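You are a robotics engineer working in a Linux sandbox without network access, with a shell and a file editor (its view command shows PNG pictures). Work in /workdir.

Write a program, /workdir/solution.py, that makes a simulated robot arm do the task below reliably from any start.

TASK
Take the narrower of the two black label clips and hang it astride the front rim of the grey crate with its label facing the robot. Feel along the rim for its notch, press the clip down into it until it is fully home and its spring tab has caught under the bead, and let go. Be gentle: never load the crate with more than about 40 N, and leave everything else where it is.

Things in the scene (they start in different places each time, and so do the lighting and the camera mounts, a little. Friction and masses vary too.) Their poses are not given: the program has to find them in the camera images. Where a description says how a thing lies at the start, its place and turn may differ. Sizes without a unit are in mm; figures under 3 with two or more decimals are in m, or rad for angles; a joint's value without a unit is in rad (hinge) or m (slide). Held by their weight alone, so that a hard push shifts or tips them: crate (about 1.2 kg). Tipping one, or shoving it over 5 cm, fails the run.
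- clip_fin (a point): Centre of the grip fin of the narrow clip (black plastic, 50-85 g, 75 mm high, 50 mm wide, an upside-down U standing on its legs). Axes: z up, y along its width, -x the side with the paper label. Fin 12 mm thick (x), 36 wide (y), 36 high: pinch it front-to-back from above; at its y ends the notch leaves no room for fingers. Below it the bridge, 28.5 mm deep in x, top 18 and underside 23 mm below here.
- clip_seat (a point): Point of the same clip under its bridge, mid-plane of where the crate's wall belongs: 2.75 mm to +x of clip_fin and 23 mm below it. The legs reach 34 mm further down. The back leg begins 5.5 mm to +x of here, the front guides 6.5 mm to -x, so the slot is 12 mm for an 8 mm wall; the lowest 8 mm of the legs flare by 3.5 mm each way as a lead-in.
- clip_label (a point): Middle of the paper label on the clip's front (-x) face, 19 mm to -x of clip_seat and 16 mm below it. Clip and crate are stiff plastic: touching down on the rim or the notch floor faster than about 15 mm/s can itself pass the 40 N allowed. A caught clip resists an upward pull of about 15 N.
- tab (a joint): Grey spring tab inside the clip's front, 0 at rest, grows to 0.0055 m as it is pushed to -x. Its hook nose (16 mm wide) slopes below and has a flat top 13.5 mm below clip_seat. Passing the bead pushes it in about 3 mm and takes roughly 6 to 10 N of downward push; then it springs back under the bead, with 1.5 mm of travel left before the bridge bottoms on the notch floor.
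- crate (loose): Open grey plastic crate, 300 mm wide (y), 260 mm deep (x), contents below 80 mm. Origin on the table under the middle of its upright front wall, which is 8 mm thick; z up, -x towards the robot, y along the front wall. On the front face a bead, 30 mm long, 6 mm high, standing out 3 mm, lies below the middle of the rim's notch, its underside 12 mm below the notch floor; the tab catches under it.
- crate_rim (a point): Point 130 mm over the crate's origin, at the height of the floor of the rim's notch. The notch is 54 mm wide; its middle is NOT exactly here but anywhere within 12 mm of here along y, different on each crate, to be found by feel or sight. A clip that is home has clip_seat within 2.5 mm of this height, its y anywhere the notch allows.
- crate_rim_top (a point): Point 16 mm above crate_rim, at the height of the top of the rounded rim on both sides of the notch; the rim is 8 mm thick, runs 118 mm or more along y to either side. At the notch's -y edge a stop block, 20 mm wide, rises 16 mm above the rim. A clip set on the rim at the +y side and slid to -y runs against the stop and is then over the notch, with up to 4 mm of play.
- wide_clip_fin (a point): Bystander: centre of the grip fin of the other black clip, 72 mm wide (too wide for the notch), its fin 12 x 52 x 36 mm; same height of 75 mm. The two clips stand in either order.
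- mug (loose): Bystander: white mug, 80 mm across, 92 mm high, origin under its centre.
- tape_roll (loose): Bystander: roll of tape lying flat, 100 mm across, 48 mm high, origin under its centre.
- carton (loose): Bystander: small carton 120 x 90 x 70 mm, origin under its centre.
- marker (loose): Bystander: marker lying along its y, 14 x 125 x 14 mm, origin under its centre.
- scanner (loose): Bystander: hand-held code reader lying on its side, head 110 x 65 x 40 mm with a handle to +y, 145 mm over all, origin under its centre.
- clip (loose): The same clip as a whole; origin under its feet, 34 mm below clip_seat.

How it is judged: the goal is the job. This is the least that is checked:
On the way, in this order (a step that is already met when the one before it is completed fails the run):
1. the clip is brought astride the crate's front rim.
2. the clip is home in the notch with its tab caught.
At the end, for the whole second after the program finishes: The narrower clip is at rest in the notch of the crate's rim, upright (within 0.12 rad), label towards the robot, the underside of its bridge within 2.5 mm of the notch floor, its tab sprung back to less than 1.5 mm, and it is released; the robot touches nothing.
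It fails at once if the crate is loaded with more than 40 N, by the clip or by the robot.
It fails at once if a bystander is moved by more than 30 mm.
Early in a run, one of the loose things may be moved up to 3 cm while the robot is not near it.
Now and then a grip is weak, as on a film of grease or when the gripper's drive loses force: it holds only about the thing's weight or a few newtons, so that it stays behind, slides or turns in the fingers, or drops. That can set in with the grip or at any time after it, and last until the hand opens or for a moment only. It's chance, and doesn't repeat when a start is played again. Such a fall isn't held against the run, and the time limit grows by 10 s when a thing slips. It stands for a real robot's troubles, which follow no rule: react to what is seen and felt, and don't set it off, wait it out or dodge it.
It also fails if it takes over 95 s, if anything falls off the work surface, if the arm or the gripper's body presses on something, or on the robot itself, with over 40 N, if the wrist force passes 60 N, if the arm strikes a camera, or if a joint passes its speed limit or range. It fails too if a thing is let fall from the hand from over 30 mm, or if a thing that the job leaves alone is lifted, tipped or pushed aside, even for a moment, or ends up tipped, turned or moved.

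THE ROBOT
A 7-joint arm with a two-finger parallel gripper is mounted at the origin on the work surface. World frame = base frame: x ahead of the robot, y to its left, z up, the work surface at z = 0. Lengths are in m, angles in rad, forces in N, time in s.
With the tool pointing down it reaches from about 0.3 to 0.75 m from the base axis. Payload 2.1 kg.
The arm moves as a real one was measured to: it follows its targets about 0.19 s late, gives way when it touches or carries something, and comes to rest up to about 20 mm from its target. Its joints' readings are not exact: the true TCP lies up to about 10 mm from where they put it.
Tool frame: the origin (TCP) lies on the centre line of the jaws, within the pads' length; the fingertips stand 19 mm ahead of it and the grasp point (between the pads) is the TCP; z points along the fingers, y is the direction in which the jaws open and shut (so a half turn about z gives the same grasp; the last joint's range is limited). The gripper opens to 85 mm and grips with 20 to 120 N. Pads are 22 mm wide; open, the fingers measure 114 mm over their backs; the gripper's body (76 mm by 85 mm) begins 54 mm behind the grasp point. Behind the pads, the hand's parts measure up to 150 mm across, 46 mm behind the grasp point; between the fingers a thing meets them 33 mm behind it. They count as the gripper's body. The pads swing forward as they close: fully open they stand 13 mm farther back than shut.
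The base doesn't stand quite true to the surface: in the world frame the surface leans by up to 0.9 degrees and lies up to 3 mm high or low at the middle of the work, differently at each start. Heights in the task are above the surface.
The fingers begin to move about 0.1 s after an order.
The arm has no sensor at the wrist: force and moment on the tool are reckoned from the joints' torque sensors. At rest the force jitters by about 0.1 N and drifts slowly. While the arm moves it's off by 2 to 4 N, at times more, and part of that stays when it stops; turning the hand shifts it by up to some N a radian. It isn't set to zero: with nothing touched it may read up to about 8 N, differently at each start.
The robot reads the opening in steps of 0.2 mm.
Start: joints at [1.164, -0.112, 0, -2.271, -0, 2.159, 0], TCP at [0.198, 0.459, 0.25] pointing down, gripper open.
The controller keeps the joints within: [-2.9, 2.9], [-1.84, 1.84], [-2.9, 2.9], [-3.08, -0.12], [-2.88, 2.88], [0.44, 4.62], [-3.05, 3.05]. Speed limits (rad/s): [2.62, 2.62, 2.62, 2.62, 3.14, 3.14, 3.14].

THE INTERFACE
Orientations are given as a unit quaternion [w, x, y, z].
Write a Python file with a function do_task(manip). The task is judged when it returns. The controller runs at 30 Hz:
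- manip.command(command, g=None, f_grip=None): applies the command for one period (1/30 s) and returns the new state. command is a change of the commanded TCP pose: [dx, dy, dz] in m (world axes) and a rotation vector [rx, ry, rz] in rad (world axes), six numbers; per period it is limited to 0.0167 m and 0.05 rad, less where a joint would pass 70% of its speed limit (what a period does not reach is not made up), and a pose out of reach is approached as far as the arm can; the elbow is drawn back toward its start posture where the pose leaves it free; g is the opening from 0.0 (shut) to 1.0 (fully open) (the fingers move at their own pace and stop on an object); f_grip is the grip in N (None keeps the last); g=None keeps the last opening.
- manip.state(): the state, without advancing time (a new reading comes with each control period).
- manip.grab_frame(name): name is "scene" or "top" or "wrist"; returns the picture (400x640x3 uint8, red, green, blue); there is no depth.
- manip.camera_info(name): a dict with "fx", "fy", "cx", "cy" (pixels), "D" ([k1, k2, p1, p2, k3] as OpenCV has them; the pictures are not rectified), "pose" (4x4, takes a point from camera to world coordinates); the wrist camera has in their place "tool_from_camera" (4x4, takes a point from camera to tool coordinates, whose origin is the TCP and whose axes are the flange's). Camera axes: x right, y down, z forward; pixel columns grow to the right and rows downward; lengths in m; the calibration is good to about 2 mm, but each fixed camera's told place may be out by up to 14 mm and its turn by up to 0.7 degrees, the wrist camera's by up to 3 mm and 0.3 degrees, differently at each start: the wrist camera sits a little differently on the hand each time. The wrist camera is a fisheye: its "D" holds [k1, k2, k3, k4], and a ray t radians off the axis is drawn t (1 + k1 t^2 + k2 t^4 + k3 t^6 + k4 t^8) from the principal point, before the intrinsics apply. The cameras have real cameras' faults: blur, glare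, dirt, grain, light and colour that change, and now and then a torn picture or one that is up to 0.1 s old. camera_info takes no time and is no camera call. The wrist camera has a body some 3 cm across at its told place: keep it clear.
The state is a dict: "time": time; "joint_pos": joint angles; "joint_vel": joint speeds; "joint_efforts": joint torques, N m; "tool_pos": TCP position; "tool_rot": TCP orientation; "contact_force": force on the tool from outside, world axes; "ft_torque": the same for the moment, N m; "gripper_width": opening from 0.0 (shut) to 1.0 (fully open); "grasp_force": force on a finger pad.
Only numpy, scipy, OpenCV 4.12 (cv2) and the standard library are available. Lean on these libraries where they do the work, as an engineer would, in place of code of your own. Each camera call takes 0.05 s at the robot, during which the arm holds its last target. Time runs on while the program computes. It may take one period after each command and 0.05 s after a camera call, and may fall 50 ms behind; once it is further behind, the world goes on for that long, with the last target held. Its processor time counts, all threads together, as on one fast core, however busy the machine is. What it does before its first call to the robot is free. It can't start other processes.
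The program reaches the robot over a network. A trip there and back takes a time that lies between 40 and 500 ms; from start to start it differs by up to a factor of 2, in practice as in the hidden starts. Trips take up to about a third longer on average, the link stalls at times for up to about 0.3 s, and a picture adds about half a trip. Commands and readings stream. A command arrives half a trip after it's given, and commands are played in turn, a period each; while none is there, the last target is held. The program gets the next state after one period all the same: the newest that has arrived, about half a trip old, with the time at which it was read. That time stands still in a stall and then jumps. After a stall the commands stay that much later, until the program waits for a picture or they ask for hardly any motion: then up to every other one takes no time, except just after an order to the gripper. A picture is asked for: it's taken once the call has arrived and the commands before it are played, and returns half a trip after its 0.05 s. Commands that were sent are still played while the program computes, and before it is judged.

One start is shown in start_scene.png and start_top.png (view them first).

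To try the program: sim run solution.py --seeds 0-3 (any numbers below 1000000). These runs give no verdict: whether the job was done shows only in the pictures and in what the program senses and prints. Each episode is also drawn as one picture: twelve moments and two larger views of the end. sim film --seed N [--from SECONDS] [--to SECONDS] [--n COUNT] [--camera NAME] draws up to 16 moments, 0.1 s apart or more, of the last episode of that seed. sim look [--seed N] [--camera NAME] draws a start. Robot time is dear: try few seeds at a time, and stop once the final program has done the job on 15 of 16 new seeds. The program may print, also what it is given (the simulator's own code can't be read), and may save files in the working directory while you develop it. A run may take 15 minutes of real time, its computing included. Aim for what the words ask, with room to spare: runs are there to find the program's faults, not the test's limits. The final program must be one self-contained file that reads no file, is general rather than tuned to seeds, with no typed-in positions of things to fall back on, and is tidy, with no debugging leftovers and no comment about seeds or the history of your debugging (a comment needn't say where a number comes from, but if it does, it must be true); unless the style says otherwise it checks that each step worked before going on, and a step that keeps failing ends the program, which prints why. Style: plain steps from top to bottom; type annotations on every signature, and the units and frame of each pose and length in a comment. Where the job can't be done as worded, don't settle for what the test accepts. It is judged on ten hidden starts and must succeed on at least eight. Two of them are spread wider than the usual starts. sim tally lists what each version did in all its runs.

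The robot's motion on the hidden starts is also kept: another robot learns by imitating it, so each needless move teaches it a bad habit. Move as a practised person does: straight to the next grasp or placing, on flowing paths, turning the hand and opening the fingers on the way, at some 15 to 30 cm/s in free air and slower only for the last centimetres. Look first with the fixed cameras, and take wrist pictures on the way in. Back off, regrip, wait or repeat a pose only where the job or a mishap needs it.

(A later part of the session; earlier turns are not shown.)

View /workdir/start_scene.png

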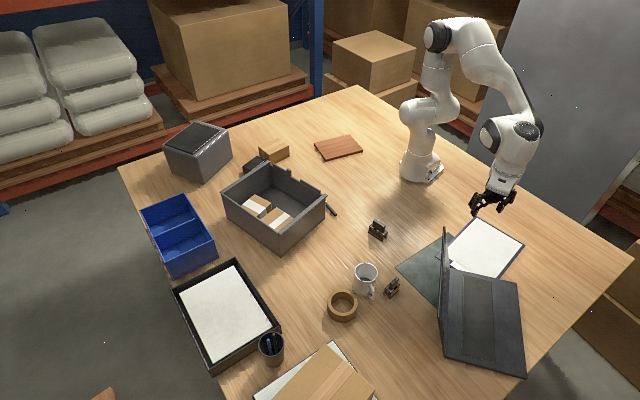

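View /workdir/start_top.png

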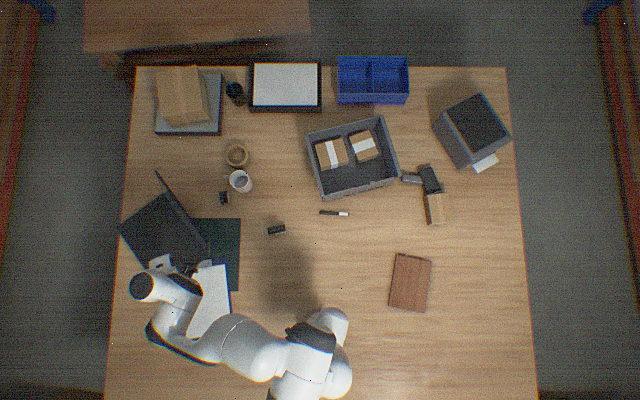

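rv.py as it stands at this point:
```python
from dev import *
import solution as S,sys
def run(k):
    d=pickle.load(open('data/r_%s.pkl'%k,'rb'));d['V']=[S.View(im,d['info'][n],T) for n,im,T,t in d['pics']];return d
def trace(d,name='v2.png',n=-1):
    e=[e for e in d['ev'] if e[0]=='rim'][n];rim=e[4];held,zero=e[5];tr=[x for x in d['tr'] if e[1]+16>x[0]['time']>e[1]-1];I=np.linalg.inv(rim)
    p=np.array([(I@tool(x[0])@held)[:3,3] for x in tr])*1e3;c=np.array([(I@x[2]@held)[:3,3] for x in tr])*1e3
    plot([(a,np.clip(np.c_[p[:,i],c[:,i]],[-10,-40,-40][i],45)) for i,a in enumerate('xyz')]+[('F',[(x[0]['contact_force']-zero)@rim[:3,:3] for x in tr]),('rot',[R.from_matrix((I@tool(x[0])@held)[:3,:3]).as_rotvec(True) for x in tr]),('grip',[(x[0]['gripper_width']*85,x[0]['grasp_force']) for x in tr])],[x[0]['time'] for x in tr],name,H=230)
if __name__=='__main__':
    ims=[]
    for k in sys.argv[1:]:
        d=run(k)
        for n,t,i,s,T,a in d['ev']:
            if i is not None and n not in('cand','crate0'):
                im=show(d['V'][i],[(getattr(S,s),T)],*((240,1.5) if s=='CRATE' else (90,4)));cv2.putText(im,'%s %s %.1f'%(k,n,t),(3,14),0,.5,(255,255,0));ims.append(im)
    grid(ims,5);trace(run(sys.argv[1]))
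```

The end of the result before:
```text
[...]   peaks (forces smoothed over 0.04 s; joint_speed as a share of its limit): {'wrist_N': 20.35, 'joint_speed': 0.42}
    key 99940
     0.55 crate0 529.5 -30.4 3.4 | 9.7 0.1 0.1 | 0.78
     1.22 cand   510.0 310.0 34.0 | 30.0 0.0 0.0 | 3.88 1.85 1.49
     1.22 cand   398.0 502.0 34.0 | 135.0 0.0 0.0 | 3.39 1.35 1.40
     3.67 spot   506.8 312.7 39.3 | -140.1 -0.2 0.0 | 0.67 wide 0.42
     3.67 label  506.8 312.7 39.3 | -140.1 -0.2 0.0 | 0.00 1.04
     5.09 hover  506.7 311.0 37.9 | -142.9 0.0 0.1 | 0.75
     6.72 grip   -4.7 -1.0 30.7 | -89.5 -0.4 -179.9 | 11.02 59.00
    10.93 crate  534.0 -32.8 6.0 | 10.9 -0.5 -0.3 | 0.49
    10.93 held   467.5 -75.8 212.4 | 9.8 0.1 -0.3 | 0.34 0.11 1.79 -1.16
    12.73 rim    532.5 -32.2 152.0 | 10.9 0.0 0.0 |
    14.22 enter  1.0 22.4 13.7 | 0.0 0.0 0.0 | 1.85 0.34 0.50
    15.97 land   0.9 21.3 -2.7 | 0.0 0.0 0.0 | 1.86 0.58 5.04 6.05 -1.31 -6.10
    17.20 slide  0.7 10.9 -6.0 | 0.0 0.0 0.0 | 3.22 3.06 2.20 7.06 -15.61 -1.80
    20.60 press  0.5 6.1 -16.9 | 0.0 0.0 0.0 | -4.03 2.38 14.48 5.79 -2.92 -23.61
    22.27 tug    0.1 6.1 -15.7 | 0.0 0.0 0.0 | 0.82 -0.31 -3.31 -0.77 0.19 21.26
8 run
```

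```bash
cd /workdir; wc -l solution.py; python3 rv.py 02034 52969 30874 23663 04449 03141 99940
```

View /workdir/v.png

View /workdir/v2.png

```text
719 solution.py
```

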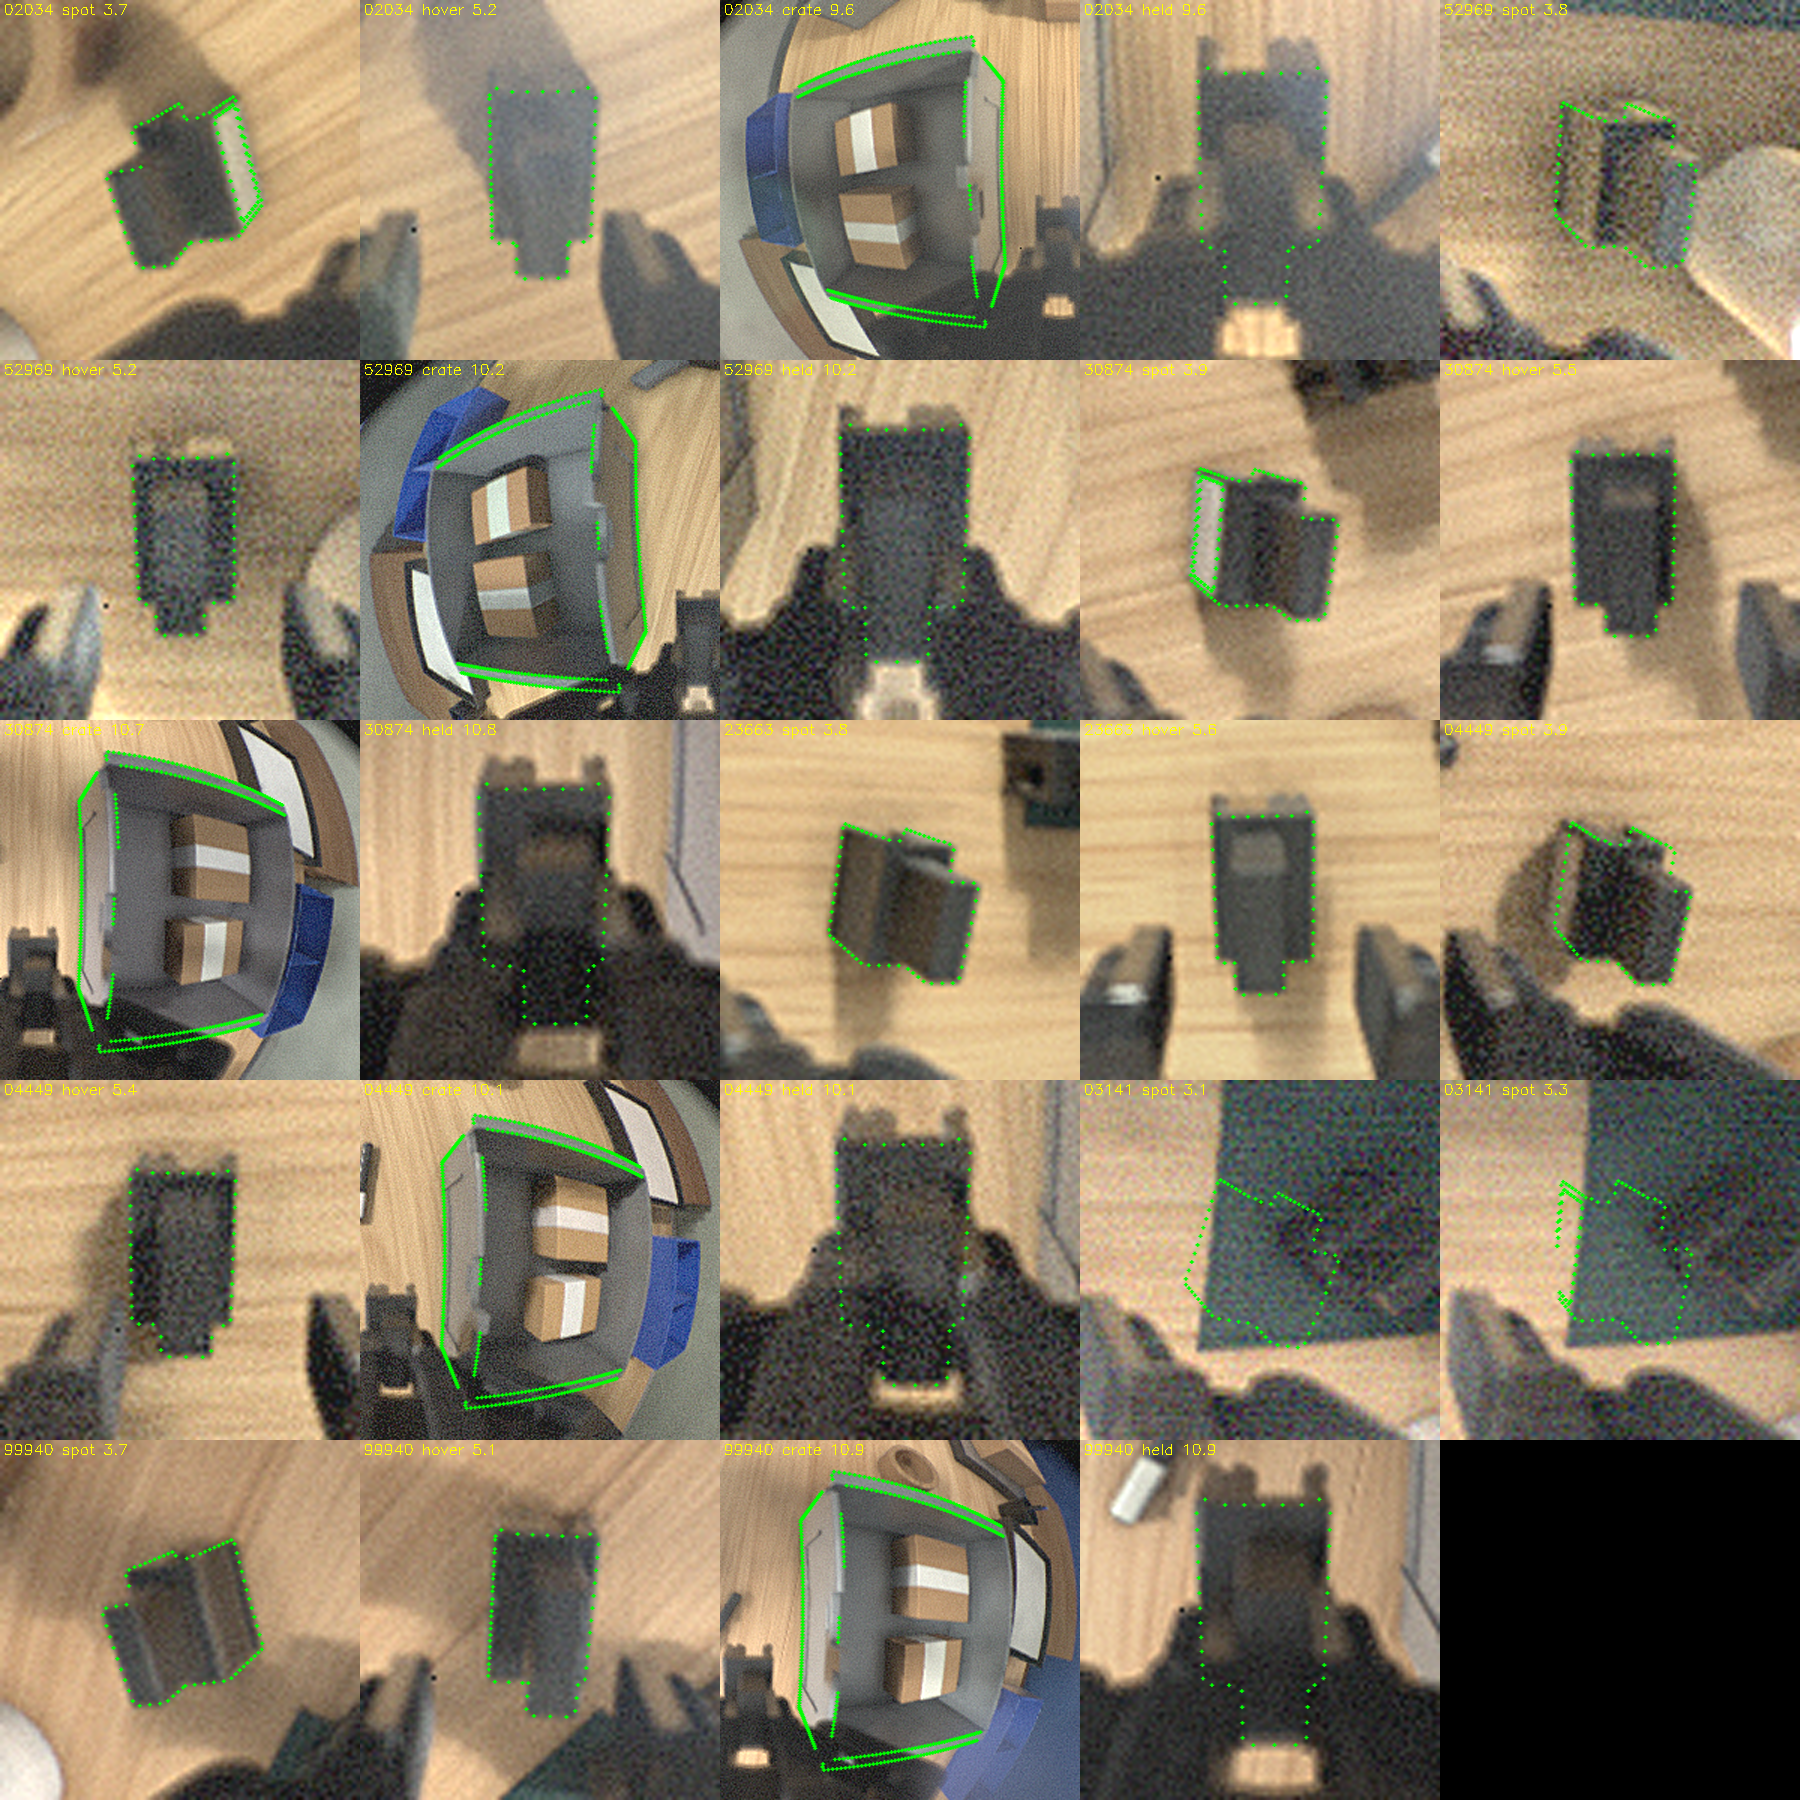

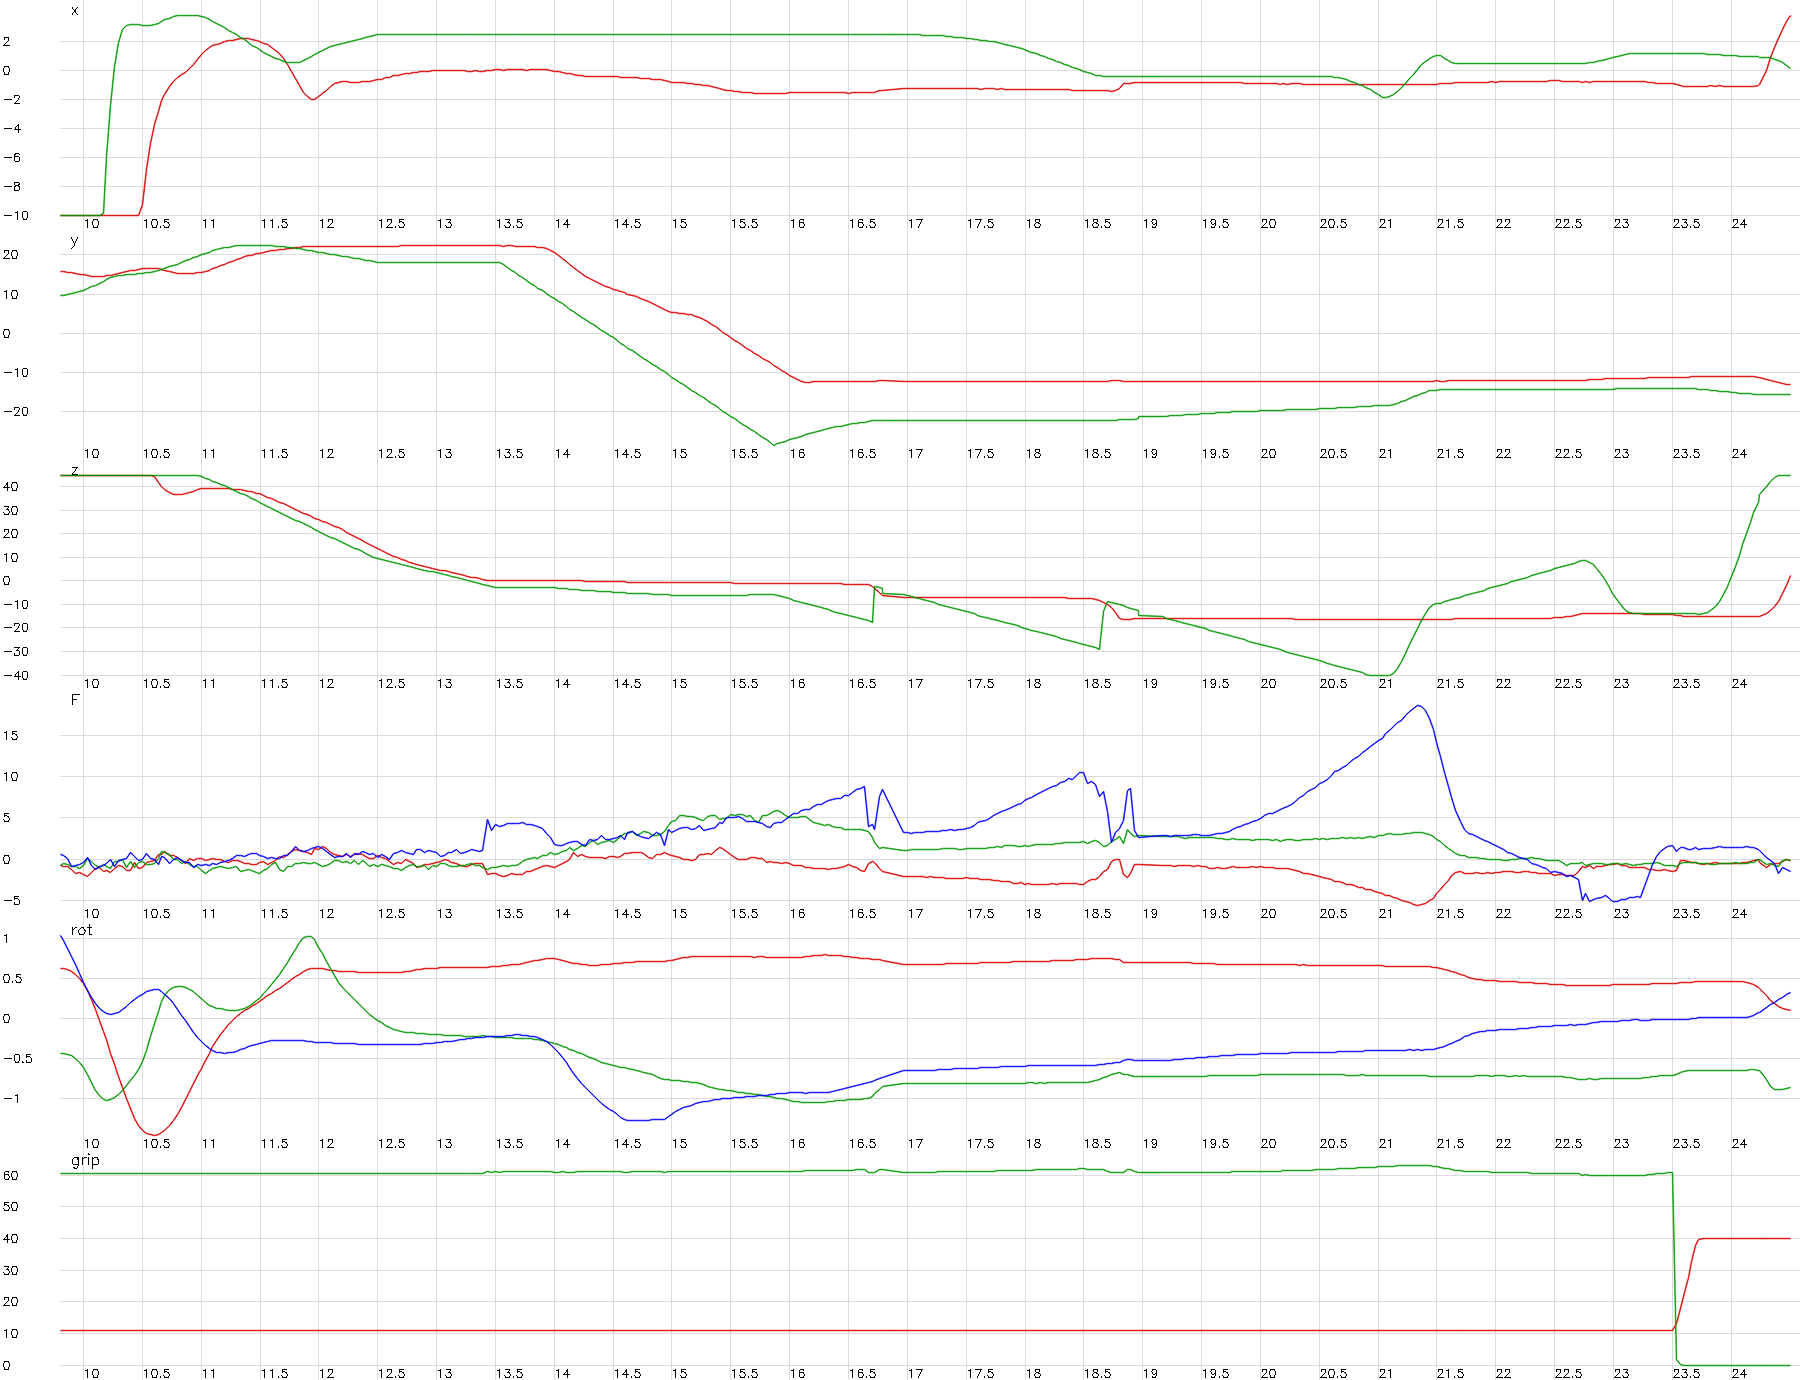

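```bash
cd /workdir; cat > t3.py <<'E'
from rv import *
d=run('03141');ims=[]
def nz(a):
    lo,hi=np.percentile(a,[2,60]);return np.repeat(np.clip((a-lo)/(hi-lo)*150,0,255).astype('u1')[...,None],3,2)
for v,c,s in((d['V'][1],None,45),(d['V'][2],None,90),(d['V'][3],None,90)):
    c=v.project(np.array([.39,.39,.03])).astype(int);im=v.image
    if v is d['V'][3]: im=(im+d['V'][4].image)/2
    b=cv2.GaussianBlur(im,(0,0),s/60);z=lambda a:zoom(a,c[0]-s//2,c[1]-s//2,s,s,450//s)
    ims+=[np.clip(z(im)*2,0,255).astype('u1'),np.clip(z(b)*2.5,0,255).astype('u1'),nz(z(b)[...,1]),nz(z(b)@[-1,1,0])]
grid(ims,4)
D=load()
grid([zoom(D[7]['scene'],370,170,180,200,4),zoom(D[7]['top'],100,140,180,200,4)],2,'v2.png')
E
python3 t3.py; ls pics
```

View /workdir/v.png

View /workdir/v2.png

```text
film_13_0.png
film_14_0.png
film_15_0.png
film_23_1.png
film_23_2.png
film_23_3.png
film_23_4.png
film_23_5.png
film_23_6.png
film_23_7.png
film_23_8.png
look_1.png
look_2.png
look_3.png
look_4.png
```

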